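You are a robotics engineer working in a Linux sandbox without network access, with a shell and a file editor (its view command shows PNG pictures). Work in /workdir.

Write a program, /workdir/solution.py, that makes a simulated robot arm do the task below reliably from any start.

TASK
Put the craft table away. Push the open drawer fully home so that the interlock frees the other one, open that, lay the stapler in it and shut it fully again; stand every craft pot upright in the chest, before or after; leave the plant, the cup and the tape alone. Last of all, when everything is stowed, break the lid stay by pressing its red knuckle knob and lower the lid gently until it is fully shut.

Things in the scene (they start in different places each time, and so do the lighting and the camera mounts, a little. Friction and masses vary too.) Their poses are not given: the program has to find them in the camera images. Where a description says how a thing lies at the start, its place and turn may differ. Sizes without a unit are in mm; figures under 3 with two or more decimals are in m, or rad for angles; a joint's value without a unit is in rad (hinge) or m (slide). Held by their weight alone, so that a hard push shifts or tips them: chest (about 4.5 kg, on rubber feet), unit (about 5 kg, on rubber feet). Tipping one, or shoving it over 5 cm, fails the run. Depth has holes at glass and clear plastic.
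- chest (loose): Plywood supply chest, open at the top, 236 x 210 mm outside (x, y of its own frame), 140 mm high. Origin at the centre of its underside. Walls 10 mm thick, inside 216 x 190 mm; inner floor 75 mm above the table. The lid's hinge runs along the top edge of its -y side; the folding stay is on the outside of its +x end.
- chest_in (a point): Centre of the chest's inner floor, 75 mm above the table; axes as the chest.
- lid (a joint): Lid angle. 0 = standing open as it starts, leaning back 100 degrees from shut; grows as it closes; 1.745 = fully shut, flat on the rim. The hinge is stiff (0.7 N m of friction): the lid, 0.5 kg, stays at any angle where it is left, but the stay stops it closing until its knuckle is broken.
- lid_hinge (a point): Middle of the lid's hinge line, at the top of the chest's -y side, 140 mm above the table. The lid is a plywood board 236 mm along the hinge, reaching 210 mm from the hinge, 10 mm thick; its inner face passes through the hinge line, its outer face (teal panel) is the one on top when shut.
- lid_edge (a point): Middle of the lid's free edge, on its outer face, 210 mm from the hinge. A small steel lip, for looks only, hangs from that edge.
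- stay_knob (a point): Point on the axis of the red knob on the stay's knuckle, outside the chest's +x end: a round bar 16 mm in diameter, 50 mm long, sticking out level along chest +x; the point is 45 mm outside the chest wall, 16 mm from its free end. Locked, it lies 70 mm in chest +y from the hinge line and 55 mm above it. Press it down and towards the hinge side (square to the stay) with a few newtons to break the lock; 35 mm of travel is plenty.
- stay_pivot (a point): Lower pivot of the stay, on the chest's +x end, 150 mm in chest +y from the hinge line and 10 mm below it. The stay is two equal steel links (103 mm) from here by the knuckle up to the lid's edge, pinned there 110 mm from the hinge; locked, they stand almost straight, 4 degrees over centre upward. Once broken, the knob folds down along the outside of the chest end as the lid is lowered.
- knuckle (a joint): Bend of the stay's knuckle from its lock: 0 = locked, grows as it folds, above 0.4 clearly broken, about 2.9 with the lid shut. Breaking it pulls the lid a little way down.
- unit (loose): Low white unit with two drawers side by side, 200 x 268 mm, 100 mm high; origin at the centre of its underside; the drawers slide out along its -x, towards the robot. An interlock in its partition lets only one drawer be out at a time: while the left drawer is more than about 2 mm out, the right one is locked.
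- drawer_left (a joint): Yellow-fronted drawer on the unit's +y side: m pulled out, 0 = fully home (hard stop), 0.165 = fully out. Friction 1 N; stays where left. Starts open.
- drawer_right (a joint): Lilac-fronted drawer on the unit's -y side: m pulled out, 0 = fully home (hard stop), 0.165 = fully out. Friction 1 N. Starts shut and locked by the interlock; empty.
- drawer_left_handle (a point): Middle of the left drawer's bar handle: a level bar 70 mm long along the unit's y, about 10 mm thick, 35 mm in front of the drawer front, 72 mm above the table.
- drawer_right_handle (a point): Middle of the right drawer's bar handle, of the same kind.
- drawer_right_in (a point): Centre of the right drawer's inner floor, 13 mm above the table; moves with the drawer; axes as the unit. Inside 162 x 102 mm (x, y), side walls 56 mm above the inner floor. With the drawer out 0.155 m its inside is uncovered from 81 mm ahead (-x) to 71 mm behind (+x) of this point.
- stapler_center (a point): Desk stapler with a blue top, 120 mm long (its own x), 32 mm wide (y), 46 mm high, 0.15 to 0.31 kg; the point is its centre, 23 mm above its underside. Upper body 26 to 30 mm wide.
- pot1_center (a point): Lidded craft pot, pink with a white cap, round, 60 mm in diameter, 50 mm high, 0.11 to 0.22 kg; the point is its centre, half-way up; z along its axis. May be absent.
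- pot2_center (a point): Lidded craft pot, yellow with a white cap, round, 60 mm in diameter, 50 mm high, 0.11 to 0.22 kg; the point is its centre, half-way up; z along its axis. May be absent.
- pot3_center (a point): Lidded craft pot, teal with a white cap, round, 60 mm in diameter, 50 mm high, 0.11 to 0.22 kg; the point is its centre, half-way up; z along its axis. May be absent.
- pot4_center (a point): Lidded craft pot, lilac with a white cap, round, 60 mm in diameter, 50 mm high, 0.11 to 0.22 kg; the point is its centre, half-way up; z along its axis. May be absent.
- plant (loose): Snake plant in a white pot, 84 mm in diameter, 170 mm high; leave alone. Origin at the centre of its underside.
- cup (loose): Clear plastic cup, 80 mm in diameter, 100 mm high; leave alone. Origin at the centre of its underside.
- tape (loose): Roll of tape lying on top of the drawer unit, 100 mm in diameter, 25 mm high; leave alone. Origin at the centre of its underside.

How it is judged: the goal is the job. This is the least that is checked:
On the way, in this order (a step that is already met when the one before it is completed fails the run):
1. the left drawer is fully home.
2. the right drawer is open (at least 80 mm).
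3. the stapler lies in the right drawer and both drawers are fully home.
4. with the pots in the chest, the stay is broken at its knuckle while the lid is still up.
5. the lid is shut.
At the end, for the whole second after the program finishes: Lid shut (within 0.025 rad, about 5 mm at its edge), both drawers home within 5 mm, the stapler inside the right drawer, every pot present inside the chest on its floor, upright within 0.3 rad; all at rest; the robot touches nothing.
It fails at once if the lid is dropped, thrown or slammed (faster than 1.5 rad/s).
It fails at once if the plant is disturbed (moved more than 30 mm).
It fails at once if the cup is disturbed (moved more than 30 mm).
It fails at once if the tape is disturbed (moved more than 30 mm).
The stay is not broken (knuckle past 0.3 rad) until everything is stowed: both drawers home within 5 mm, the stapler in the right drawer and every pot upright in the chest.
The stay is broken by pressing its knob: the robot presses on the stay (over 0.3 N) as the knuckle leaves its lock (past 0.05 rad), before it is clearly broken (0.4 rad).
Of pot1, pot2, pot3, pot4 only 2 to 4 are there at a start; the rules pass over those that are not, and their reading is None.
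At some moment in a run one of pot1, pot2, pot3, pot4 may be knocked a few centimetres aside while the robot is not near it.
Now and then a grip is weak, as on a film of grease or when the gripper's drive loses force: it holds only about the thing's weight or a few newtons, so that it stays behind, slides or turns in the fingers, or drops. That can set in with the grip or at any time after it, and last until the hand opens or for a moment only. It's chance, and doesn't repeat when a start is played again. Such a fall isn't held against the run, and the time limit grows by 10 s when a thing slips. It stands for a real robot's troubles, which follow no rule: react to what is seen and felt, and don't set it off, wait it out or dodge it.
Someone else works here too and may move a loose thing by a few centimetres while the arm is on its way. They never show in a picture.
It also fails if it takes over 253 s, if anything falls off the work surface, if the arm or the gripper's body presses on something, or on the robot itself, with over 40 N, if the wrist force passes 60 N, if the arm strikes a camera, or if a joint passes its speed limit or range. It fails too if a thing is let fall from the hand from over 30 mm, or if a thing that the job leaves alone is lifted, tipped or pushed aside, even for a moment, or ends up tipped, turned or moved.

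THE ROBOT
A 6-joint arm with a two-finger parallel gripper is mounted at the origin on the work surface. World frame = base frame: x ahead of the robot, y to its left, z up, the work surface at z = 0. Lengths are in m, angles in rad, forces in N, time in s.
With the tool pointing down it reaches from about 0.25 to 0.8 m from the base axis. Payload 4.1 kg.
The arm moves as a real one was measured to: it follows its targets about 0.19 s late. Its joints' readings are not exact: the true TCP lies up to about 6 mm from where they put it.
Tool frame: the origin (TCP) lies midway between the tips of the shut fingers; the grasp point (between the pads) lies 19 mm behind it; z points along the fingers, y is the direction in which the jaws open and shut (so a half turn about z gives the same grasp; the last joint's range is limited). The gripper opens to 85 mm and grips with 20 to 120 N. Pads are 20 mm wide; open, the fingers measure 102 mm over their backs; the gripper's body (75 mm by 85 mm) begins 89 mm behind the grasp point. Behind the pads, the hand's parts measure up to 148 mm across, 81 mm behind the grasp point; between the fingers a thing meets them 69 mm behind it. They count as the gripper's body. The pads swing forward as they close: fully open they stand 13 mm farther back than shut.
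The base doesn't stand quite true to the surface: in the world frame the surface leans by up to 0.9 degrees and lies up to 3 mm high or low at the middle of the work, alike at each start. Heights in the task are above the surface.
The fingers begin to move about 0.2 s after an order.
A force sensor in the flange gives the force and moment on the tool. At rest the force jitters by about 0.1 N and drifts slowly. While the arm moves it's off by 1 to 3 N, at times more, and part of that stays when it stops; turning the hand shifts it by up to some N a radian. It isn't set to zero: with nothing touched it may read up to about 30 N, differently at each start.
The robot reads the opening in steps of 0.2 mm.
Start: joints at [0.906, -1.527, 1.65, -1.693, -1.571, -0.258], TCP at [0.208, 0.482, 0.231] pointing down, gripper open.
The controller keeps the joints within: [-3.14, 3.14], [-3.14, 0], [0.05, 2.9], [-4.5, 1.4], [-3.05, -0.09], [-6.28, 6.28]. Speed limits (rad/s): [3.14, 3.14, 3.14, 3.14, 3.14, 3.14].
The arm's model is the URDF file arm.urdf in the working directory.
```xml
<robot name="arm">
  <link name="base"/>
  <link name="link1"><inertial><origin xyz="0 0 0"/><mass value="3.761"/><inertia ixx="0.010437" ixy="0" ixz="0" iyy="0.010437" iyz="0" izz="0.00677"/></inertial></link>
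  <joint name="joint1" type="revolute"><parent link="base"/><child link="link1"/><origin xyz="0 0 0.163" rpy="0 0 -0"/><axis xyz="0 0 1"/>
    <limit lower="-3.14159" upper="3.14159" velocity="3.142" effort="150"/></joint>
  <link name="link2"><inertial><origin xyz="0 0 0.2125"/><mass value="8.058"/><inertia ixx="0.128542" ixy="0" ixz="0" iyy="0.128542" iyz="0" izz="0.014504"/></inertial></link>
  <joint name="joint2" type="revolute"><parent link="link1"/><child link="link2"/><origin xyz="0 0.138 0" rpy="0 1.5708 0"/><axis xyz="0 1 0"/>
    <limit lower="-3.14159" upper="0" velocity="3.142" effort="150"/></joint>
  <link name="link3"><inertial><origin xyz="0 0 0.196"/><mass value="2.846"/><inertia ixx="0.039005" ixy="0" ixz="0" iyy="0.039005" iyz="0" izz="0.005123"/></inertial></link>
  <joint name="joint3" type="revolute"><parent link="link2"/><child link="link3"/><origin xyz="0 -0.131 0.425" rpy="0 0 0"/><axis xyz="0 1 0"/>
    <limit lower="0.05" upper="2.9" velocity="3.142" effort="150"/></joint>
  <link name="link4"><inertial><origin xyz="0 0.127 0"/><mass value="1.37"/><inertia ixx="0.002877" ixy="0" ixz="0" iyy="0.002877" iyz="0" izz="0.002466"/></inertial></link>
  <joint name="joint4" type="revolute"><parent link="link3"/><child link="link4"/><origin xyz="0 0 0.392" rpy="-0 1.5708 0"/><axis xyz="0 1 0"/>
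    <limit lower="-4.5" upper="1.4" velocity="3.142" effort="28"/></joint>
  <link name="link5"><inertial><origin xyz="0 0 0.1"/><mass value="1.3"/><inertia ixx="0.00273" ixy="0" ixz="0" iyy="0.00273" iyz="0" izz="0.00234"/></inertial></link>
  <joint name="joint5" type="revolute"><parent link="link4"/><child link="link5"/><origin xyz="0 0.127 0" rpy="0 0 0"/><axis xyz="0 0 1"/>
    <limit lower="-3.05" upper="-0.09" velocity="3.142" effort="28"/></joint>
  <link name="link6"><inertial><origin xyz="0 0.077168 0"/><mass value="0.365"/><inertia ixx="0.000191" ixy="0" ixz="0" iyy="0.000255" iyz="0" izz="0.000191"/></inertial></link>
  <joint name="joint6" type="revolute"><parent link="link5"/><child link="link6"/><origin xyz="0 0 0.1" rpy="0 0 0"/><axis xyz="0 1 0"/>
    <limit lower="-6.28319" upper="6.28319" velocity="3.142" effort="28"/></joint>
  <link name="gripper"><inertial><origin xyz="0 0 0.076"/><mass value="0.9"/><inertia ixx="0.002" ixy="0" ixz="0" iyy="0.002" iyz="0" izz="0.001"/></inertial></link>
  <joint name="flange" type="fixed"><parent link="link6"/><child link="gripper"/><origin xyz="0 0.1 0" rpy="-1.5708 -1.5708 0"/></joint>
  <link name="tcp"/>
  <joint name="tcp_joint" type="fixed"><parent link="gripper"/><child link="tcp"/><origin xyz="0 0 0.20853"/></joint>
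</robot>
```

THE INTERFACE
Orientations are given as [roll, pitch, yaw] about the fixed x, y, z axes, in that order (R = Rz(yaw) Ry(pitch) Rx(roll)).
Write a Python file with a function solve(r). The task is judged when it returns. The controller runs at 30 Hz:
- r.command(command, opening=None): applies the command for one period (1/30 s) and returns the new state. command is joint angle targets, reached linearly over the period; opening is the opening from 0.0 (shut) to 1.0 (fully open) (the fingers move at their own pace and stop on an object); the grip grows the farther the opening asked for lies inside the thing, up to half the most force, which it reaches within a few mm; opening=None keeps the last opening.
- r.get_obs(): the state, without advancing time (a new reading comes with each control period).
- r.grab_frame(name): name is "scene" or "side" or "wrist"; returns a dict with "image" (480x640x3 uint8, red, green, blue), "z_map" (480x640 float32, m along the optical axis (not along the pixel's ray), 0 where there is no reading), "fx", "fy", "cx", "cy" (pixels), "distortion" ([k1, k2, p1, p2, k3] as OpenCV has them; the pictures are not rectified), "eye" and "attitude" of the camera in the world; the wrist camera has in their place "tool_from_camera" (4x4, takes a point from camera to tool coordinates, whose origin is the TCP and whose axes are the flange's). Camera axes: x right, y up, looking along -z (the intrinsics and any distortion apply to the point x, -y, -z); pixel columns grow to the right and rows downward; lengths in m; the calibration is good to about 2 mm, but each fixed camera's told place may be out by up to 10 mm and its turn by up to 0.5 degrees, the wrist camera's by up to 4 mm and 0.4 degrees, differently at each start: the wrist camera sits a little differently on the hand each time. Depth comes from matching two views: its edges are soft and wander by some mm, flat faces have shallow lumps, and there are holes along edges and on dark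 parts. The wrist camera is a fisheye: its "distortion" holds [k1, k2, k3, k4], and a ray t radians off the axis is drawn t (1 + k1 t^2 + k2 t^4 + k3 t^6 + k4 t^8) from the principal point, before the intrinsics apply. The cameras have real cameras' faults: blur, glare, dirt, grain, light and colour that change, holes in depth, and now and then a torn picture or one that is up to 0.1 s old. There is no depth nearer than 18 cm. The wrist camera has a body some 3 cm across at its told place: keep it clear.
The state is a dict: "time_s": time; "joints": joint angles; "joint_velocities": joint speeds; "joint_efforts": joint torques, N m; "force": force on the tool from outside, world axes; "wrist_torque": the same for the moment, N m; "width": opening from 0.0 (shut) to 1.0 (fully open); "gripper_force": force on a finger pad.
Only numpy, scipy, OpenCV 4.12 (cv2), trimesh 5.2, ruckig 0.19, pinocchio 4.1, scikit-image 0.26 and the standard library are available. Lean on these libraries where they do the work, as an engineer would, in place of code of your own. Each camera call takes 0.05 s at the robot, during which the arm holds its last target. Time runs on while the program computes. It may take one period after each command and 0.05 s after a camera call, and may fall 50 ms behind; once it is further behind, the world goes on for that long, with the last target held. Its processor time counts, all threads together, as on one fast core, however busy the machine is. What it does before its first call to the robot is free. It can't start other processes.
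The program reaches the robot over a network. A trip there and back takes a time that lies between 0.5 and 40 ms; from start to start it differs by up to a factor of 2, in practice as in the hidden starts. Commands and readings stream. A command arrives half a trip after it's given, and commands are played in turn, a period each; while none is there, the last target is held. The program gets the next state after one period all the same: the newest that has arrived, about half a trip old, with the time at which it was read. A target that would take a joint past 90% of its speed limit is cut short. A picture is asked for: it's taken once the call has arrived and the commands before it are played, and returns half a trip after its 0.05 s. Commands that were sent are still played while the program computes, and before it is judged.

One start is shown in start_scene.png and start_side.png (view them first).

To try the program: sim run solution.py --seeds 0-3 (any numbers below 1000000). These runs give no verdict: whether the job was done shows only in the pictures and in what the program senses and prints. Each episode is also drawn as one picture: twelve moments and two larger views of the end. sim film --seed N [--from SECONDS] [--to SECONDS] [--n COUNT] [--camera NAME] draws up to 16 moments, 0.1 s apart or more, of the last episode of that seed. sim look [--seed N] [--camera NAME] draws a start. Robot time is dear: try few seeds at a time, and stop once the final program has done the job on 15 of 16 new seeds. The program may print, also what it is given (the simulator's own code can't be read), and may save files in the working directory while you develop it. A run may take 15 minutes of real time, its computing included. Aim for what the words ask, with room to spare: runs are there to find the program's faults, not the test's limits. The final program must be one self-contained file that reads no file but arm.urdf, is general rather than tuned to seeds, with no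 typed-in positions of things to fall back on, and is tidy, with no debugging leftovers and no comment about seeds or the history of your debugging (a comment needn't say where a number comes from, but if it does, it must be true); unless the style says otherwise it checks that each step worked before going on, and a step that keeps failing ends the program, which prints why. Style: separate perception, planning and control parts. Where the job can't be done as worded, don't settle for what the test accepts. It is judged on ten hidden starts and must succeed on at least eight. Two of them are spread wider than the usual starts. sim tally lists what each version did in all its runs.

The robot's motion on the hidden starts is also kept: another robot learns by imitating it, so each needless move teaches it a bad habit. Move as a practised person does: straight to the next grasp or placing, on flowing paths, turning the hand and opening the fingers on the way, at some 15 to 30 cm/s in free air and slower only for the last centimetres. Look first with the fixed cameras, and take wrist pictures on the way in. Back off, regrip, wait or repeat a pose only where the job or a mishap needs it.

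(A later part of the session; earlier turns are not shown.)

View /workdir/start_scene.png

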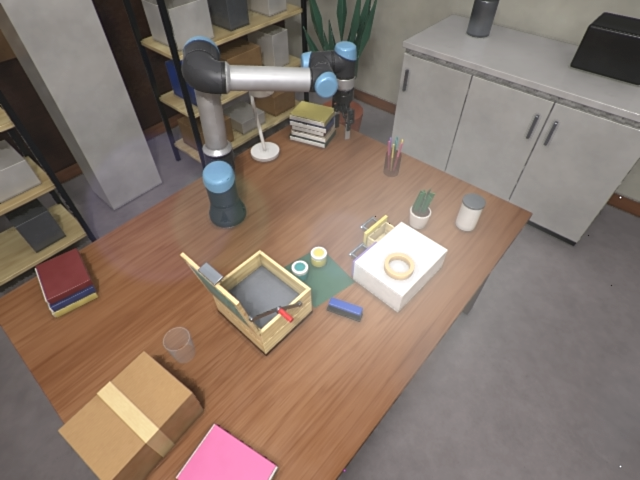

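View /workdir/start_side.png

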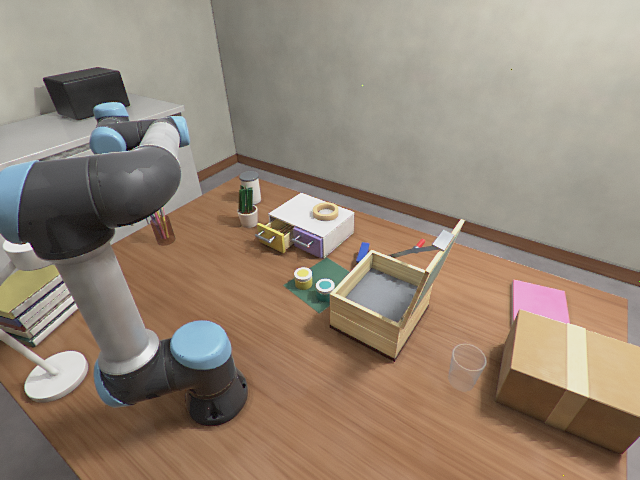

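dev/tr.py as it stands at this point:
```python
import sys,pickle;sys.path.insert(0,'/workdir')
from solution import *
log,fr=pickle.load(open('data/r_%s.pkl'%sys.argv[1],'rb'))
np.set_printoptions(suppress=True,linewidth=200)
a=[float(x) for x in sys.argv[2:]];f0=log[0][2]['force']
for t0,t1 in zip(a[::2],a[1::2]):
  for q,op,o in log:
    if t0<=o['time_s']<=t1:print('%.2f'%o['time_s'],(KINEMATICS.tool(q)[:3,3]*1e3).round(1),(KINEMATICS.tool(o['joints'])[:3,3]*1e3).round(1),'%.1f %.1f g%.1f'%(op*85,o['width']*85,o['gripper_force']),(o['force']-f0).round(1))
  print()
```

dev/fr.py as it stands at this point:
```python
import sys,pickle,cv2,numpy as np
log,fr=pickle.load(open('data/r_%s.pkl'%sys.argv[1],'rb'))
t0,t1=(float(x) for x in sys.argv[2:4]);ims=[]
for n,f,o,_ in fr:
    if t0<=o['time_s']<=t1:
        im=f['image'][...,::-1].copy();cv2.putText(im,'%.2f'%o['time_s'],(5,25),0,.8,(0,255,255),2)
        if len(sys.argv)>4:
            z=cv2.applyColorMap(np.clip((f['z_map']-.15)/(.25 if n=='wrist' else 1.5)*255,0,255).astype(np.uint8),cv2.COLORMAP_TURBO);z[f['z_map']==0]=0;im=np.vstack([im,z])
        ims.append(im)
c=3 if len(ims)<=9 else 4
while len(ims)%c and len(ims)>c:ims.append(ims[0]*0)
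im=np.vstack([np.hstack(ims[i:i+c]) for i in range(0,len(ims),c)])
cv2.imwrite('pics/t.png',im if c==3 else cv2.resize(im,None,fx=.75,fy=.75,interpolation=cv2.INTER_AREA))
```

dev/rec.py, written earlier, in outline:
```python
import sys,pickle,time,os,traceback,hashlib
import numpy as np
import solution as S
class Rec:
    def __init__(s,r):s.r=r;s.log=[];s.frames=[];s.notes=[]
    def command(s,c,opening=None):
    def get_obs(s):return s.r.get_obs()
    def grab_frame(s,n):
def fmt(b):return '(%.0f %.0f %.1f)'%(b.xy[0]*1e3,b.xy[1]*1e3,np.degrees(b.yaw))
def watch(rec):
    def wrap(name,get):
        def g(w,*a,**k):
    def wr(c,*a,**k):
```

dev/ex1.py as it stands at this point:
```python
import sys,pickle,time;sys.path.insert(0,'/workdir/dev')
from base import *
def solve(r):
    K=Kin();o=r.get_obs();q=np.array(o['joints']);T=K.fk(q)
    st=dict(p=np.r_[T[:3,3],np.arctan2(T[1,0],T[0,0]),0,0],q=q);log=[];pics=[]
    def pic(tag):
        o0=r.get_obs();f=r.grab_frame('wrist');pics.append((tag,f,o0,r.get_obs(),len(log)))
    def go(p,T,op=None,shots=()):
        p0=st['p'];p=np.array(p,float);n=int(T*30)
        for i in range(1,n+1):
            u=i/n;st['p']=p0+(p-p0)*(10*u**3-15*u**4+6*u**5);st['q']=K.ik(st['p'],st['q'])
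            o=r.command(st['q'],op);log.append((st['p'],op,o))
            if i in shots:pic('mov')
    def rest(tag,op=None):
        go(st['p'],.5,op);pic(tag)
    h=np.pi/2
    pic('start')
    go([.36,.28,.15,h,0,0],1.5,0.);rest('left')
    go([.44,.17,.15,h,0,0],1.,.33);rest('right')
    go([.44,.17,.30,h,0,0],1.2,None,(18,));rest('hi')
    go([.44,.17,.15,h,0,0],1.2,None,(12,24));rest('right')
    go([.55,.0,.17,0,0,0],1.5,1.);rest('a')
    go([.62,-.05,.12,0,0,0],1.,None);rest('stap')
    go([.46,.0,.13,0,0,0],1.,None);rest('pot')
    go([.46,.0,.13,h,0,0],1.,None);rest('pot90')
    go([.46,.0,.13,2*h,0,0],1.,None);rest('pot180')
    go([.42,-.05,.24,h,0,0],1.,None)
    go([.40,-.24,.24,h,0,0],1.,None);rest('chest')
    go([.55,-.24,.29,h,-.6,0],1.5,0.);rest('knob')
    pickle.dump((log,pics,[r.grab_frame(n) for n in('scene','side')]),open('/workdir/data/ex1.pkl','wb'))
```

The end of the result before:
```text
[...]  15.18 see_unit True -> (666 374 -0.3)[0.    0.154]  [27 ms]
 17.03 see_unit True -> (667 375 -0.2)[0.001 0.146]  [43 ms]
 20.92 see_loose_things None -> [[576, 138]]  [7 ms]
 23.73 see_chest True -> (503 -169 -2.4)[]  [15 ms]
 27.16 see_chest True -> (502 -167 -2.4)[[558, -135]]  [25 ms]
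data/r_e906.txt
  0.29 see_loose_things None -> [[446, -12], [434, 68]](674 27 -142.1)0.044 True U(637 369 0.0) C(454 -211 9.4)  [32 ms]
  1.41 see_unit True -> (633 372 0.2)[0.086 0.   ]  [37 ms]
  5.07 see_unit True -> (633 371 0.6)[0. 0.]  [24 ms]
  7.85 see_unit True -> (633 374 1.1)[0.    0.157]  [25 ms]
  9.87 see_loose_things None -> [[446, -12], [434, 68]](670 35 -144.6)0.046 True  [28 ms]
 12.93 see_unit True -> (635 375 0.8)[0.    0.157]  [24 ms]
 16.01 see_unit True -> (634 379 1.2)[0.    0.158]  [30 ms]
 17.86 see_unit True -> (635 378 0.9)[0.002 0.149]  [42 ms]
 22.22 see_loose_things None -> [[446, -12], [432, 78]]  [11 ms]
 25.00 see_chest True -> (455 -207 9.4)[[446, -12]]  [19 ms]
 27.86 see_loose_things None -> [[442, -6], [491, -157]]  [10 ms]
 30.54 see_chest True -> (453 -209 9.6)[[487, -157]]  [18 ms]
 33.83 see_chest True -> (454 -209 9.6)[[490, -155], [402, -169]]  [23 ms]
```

```bash
cd /workdir; python dev/tr.py 882a 1.9 2.6; python dev/tr.py 5ef2 16.6 17.3; python - <<'E'
import pickle,numpy as np
for t in('e906','86f3','5ef2','162d'):
    log,fr=pickle.load(open('data/r_%s.pkl'%t,'rb'));Q=np.array([q for q,_,_ in log]);print(t,Q[-1].round(2),Q.min(0).round(2),Q.max(0).round(2))
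E
sim film --seed 2 --from 11 --to 15.1 --n 8 --camera wrist; sim film --seed 2 --from 11 --to 15.1 --n 8 --camera side; python dev/fr.py e553 20 28 d
```

View /workdir/pics/t.png

View /workdir/pics/film_31_2.png

```text
1.92 [341.2 347.2  77. ] [335.8 347.8  97.4] 0.0 0.0 g0.0 [-0.8 -0.8 -1.3]
1.95 [345.1 347.1  75.2] [336.1 347.7  93.2] 0.0 0.0 g0.0 [-0.7 -1.6 -0.5]
1.98 [349.3 346.9  74.3] [337.  347.6  89.4] 0.0 0.0 g0.0 [-0.7 -0.3 -1.3]
2.02 [353.6 346.6  74. ] [338.5 347.5  85.9] 0.0 0.0 g0.0 [-1.3  0.6 -0.9]
2.05 [357.9 346.4  73.9] [340.7 347.4  83. ] 0.0 0.0 g0.0 [-1.9 -0.1 -1.5]
2.08 [362.2 346.2  73.9] [343.3 347.2  80.6] 0.0 0.0 g0.0 [-1.7  0.5 -1.3]
2.12 [366.5 346.   73.9] [346.4 347.1  78.8] 0.0 0.0 g0.0 [-2.  -0.9 -0.9]
2.15 [370.8 345.8  73.9] [349.9 346.9  77.4] 0.0 0.0 g0.0 [-1.7 -0.2 -0.6]
2.18 [375.1 345.6  73.9] [353.6 346.7  76.4] 0.0 0.0 g0.0 [-1.3 -0.2 -1.4]
2.22 [379.4 345.4  73.9] [357.5 346.6  75.7] 0.0 0.0 g0.0 [-1.2  0.5 -0.9]
2.25 [383.7 345.2  73.9] [361.4 346.4  75.2] 0.0 -0.0 g4.5 [-10.9   0.1   4.3]
2.28 [361.4 346.4  75.2] [365.5 346.2  74.8] 0.0 -0.0 g0.0 [-1.1 -0.2 -1. ]
2.32 [361.4 346.4  76.2] [369.  346.   74.7] 0.0 -0.0 g0.5 [ 1.8 -0.4 -0.7]
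2.35 [361.4 346.4  77.1] [369.8 346.   74.7] 0.0 -0.0 g0.0 [ 1.3 -0.1 -1.1]
2.38 [361.4 346.4  79.3] [368.7 346.   74.8] 0.0 0.0 g0.0 [-0.6  0.  -1. ]
2.42 [361.4 346.4  82.5] [367.1 346.   75.2] 0.0 0.0 g0.0 [-0.5 -1.  -0.9]
2.45 [361.3 346.4  86.6] [365.7 346.1  75.9] 0.0 0.0 g0.0 [-0.5 -0.5 -2. ]
2.48 [361.2 346.4  91.5] [364.5 346.1  77.2] 0.0 0.0 g0.0 [-0.7 -1.  -2.4]
2.52 [360.9 346.4  97.4] [363.6 346.2  79.1] 0.0 0.0 g0.0 [-1.  -0.4 -1.8]
2.55 [360.6 346.4 104.2] [362.9 346.2  81.6] 0.0 0.0 g0.0 [-1.  -0.4 -1.5]
2.58 [360.  346.5 111.9] [362.3 346.3  84.9] 0.0 0.0 g0.0 [-0.4 -0.1 -3.1]

16.62 [288.9 157.5  75.7] [287.3 157.9  98.2] 0.0 0.0 g0.0 [-2.1  7.5  0.3]
16.65 [291.6 157.5  72.4] [287.3 157.8  93.9] 0.0 0.0 g0.0 [-2.1  6.4 -0.6]
16.68 [295.4 157.5  70.2] [287.7 157.7  89.7] 0.0 0.0 g0.0 [-2.6  5.9  0.4]
16.72 [299.5 157.6  68.9] [288.4 157.7  85.6] 0.0 0.0 g0.0 [-2.6  7.  -0. ]
16.75 [303.9 157.6  68.3] [289.8 157.6  81.9] 0.0 0.0 g0.0 [-3.2  6.8  0.2]
16.78 [308.2 157.7  68.2] [291.7 157.6  78.7] 0.0 0.0 g0.0 [-3.2  7.3  0.2]
16.82 [312.6 157.7  68.2] [294.3 157.6  76.1] 0.0 0.0 g0.0 [-2.9  6.3  0.3]
16.85 [317.  157.7  68.2] [297.2 157.6  74. ] 0.0 0.0 g0.0 [-2.8  6.4 -0.9]
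16.88 [321.3 157.8  68.2] [300.5 157.7  72.4] 0.0 0.0 g0.0 [-1.9  7.4 -0.8]
16.92 [325.7 157.8  68.2] [304.2 157.7  71.3] 0.0 0.0 g0.0 [-3.   6.6 -0.1]
16.95 [330.1 157.9  68.2] [308.1 157.7  70.5] 0.0 0.0 g0.0 [-2.1  6.9 -0.2]
16.98 [334.5 157.9  68.2] [312.1 157.7  69.9] 0.0 0.0 g0.0 [-2.9  6.5  0.2]
17.02 [338.8 157.9  68.2] [316.1 157.8  69.4] 0.0 0.0 g3.9 [-13.7   5.3   5.5]
17.05 [316.1 157.8  69.4] [320.2 157.8  69.1] 0.0 0.0 g1.6 [-5.5  6.8  3. ]
17.08 [316.1 157.8  70.4] [323.8 157.8  69. ] 0.0 0.0 g0.0 [1.9 7.3 0. ]
17.12 [316.1 157.8  71.4] [324.5 157.8  69. ] 0.0 0.0 g0.0 [-0.1  7.6 -0. ]
17.15 [316.1 157.8  73.5] [323.3 157.8  69.1] 0.0 0.0 g0.0 [-1.6  7.5 -0.4]
17.18 [316.  157.8  76.8] [321.8 157.8  69.5] 0.0 0.0 g0.0 [-2.7  7.3 -0.1]
17.22 [316.  157.8  80.8] [320.3 157.8  70.3] 0.0 0.0 g0.0 [-2.1  6.9 -0.4]
17.25 [315.8 157.8  85.8] [319.2 157.8  71.5] 0.0 0.0 g0.0 [-1.8  6.5 -0.9]
17.28 [315.5 157.8  91.7] [318.2 157.8  73.4] 0.0 0.0 g0.0 [-1.8  6.8 -1.4]

e906 [-0.91 -0.8   0.16 -0.59 -1.39 -2.68] [-0.91 -1.76  0.16 -2.4  -2.19 -2.68] [ 0.9  -0.8   2.23 -0.59 -1.39  0.47]
86f3 [-1.11 -0.78  0.12 -0.63 -1.4  -2.62] [-1.11 -1.84  0.12 -2.37 -2.2  -2.62] [ 0.9  -0.78  2.27 -0.63 -1.4   0.36]
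5ef2 [-0.98 -0.83  0.21 -0.75 -1.47 -2.68] [-0.98 -2.02  0.21 -2.52 -2.15 -2.68] [ 0.9  -0.83  2.4  -0.75 -1.47  0.09]
162d [-0.75 -1.67  1.83 -1.73 -1.56 -2.25] [-1.17 -2.    0.61 -2.39 -2.21 -2.71] [ 0.9  -1.01  2.39 -0.77 -1.36  0.29]
picture: /workdir/pics/part_0_2.png
picture: /workdir/pics/part_1_2.png
```

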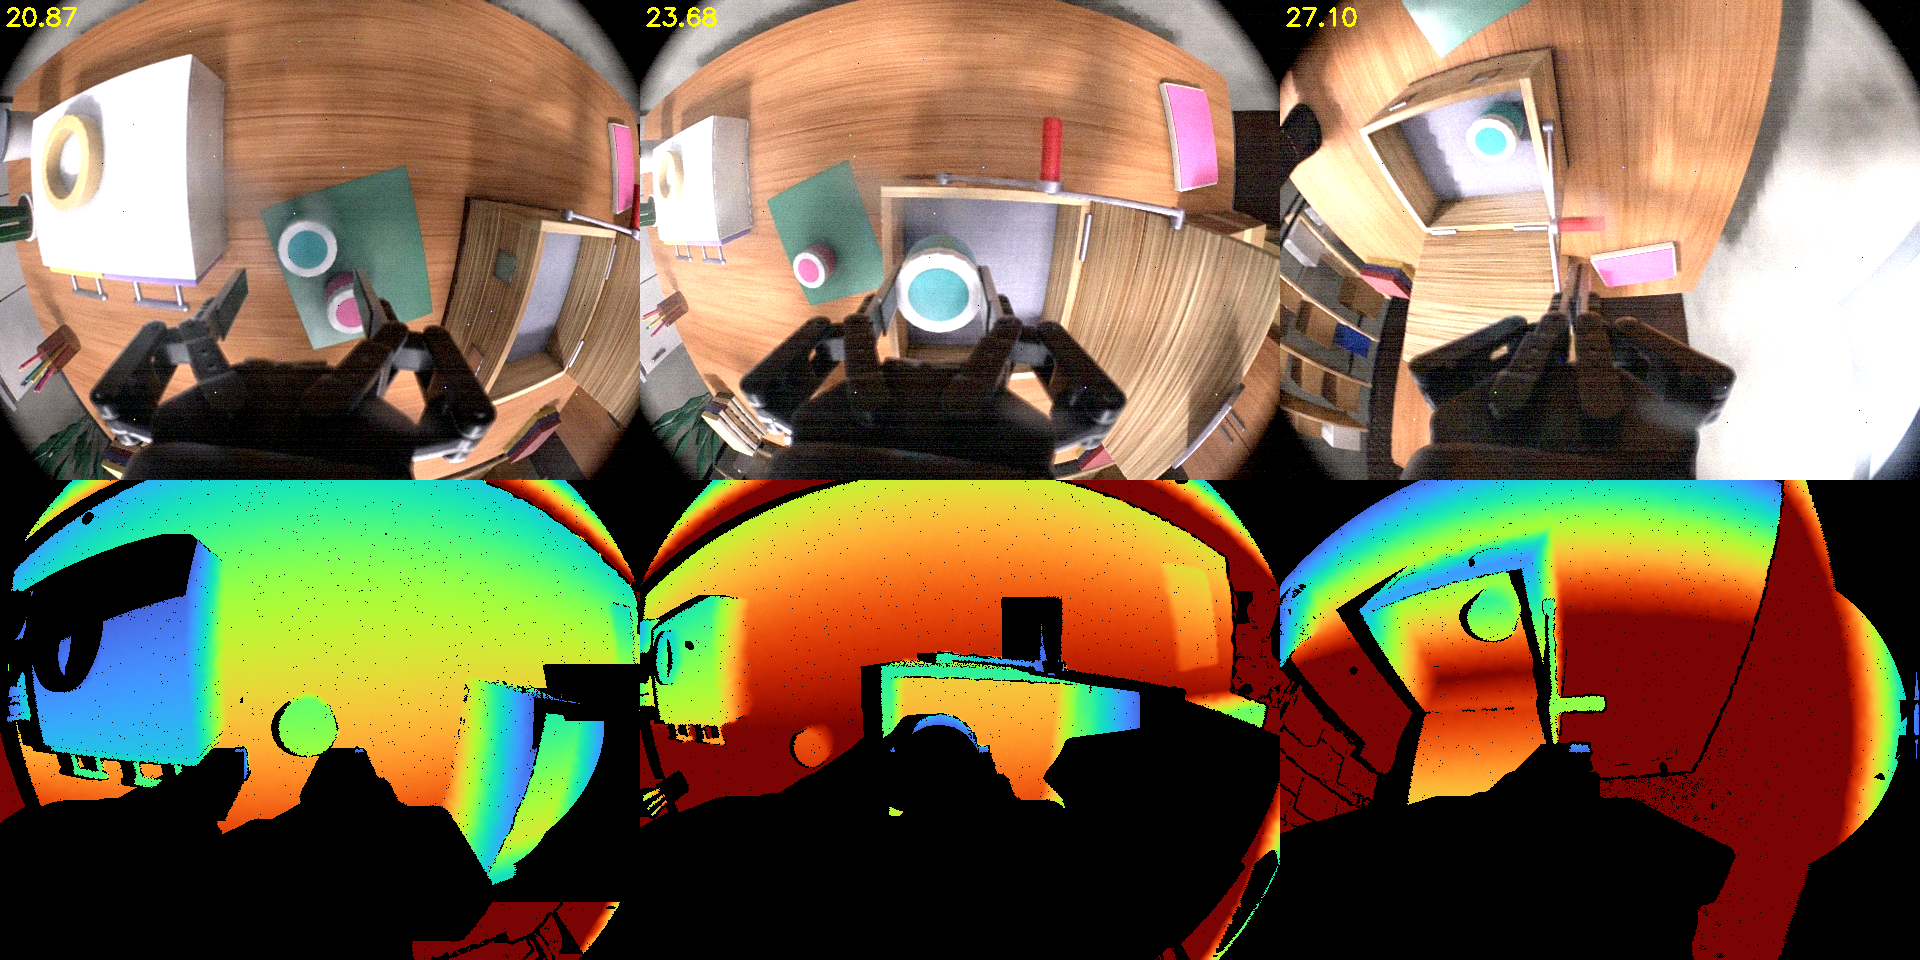

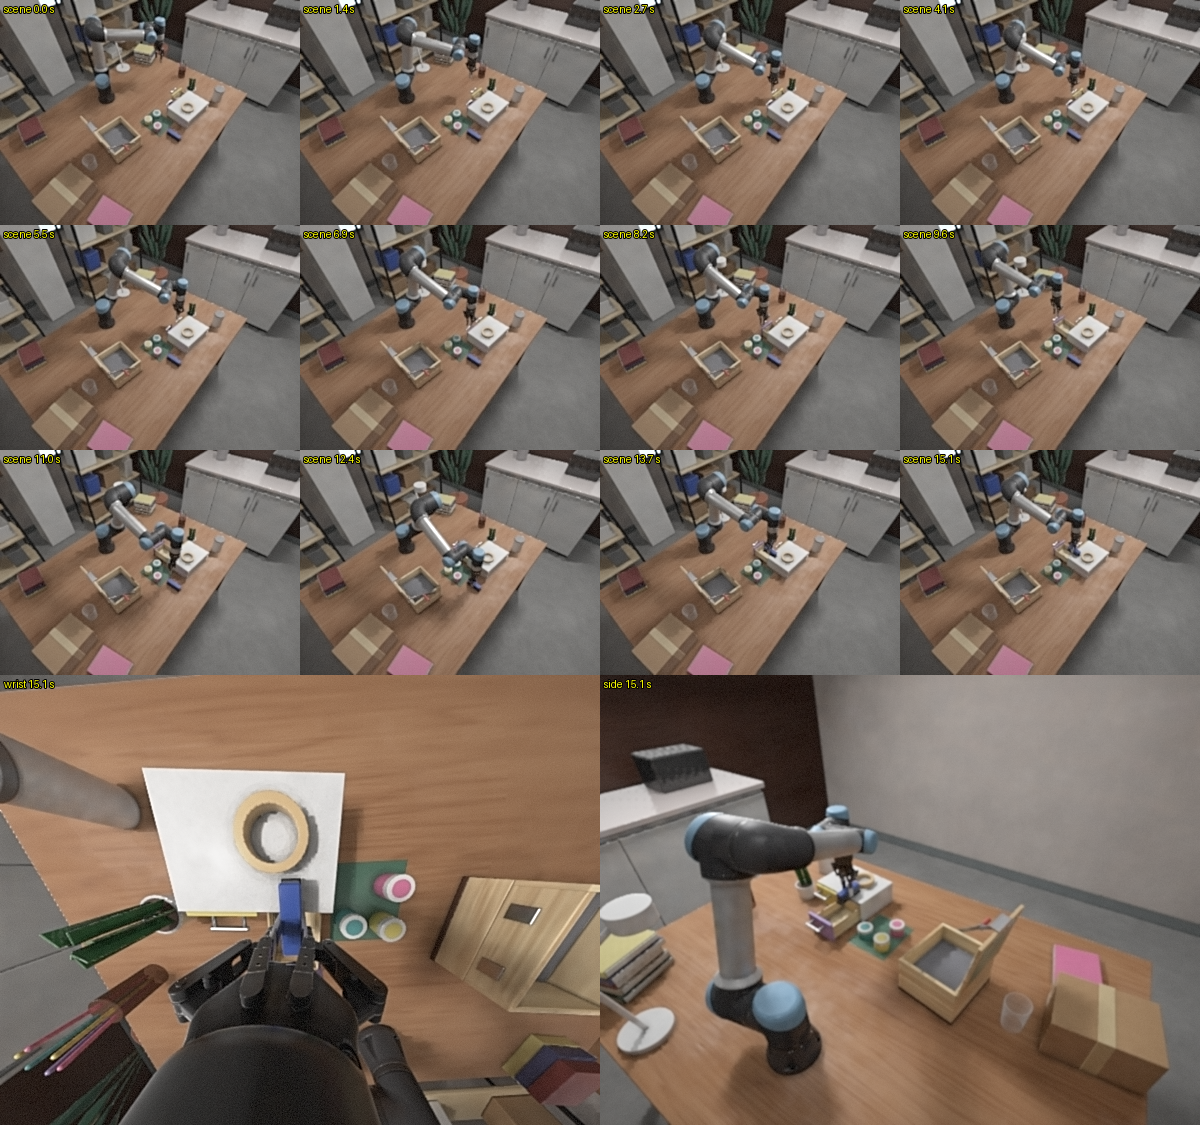

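```bash
cd /workdir; cat > dev/ex2.py <<'E'
import sys;sys.path.insert(0,'/workdir/dev')
import rec,numpy as np
S=rec.S
def main(r):
    j=S.Job(r);a=j.arm
    def put(place,clear):
        print('place',place,j.world.unit);raise S.JobError('end')
    j.put=put
    j.attempt(j.shut_drawer,0,np.pi/2);j.attempt(j.open_drawer)
    try:j.stow_stapler()
    except S.JobError:pass
    a.wait(.3);w=a.state.opening
    for d in(6,5,4,3,2,1,0):
        a.opening=w-d*1e-3;a.wait(.5);print(d,round(a.opening*1e3,1),round(a.state.opening*1e3,1),round(a.state.grip,1))
    j.cameras.fixed()
def solve(r):rec.solve(r,main)
E
sim run dev/ex2.py --seeds 2; ls -t data/*.txt | head -1 | xargs cat; python dev/fr.py $(ls -t data/*.txt | head -1 | sed 's/.*r_//;s/.txt//') 10 15 d
```

View /workdir/pics/t.png

```text
seed 2: ran (19.36 s, 0.11 s of it while the program computed)
  peaks (forces smoothed over 0.04 s; joint_speed as a share of its limit): {'wrist_N': 15.22, 'joint_speed': 0.26}
  printed:
    2.4 s, shut_drawer: the drawer is stuck
    home at -0.002297777779916549
    place [ 0.47398992  0.25701559  0.03078537 -0.06947691  0.        ] Unit(xy=array([0.65411239, 0.31013947]), yaw=np.float64(-0.06947690976968551), out=(0.0, 0.155))
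    6 21.0 27.0 60.5
    5 22.0 27.0 60.5
    4 23.0 27.0 60.5
    3 24.0 27.0 60.5
    2 25.0 27.0 60.5
    1 26.0 27.0 60.5
    0 27.0 27.3 57.1
    TAG d6c0
seed 2 drawn, picture: /workdir/pics/film_36_2.png
1 run
       age 0 err [2.9 2.9 2.9 2.9]
  0.27 see_loose_things None -> [[566, 28], [474, 32], [478, 116]](700 52 180.5)0.044 True U(655 314 -7.0) C(443 -246 -8.6)  [22 ms]
       age 0 err [-0.1  5.9 11.9 17.5]
  1.52 see_unit True -> (658 307 -5.1)[0.066 0.001]  [24 ms]
       age 0 err [-1.2  3.3  7.2 10.1]
  3.38 see_unit True -> (659 307 -5.2)[0.058 0.002]  [46 ms]
       age 0 err [ 0.9  5.8 10.3 13.9]
  6.39 see_unit True -> (657 309 -5.0)[0. 0.]  [35 ms]
       age 0 err [  0.3  -4.6  -9.2 -13.3]
  9.18 see_unit True -> (658 307 -4.5)[0.    0.155]  [29 ms]
       age 0 err [ 0.3  5.1  9.6 13.6]
 11.23 see_loose_things None -> [[566, 28], [474, 32], [478, 116]](702 50 177.6)0.046 True  [32 ms]
       age 0 err [ 0.4  4.4  7.7 10.3]
 14.15 see_unit True -> (654 310 -4.0)[0.    0.155]  [47 ms]
```

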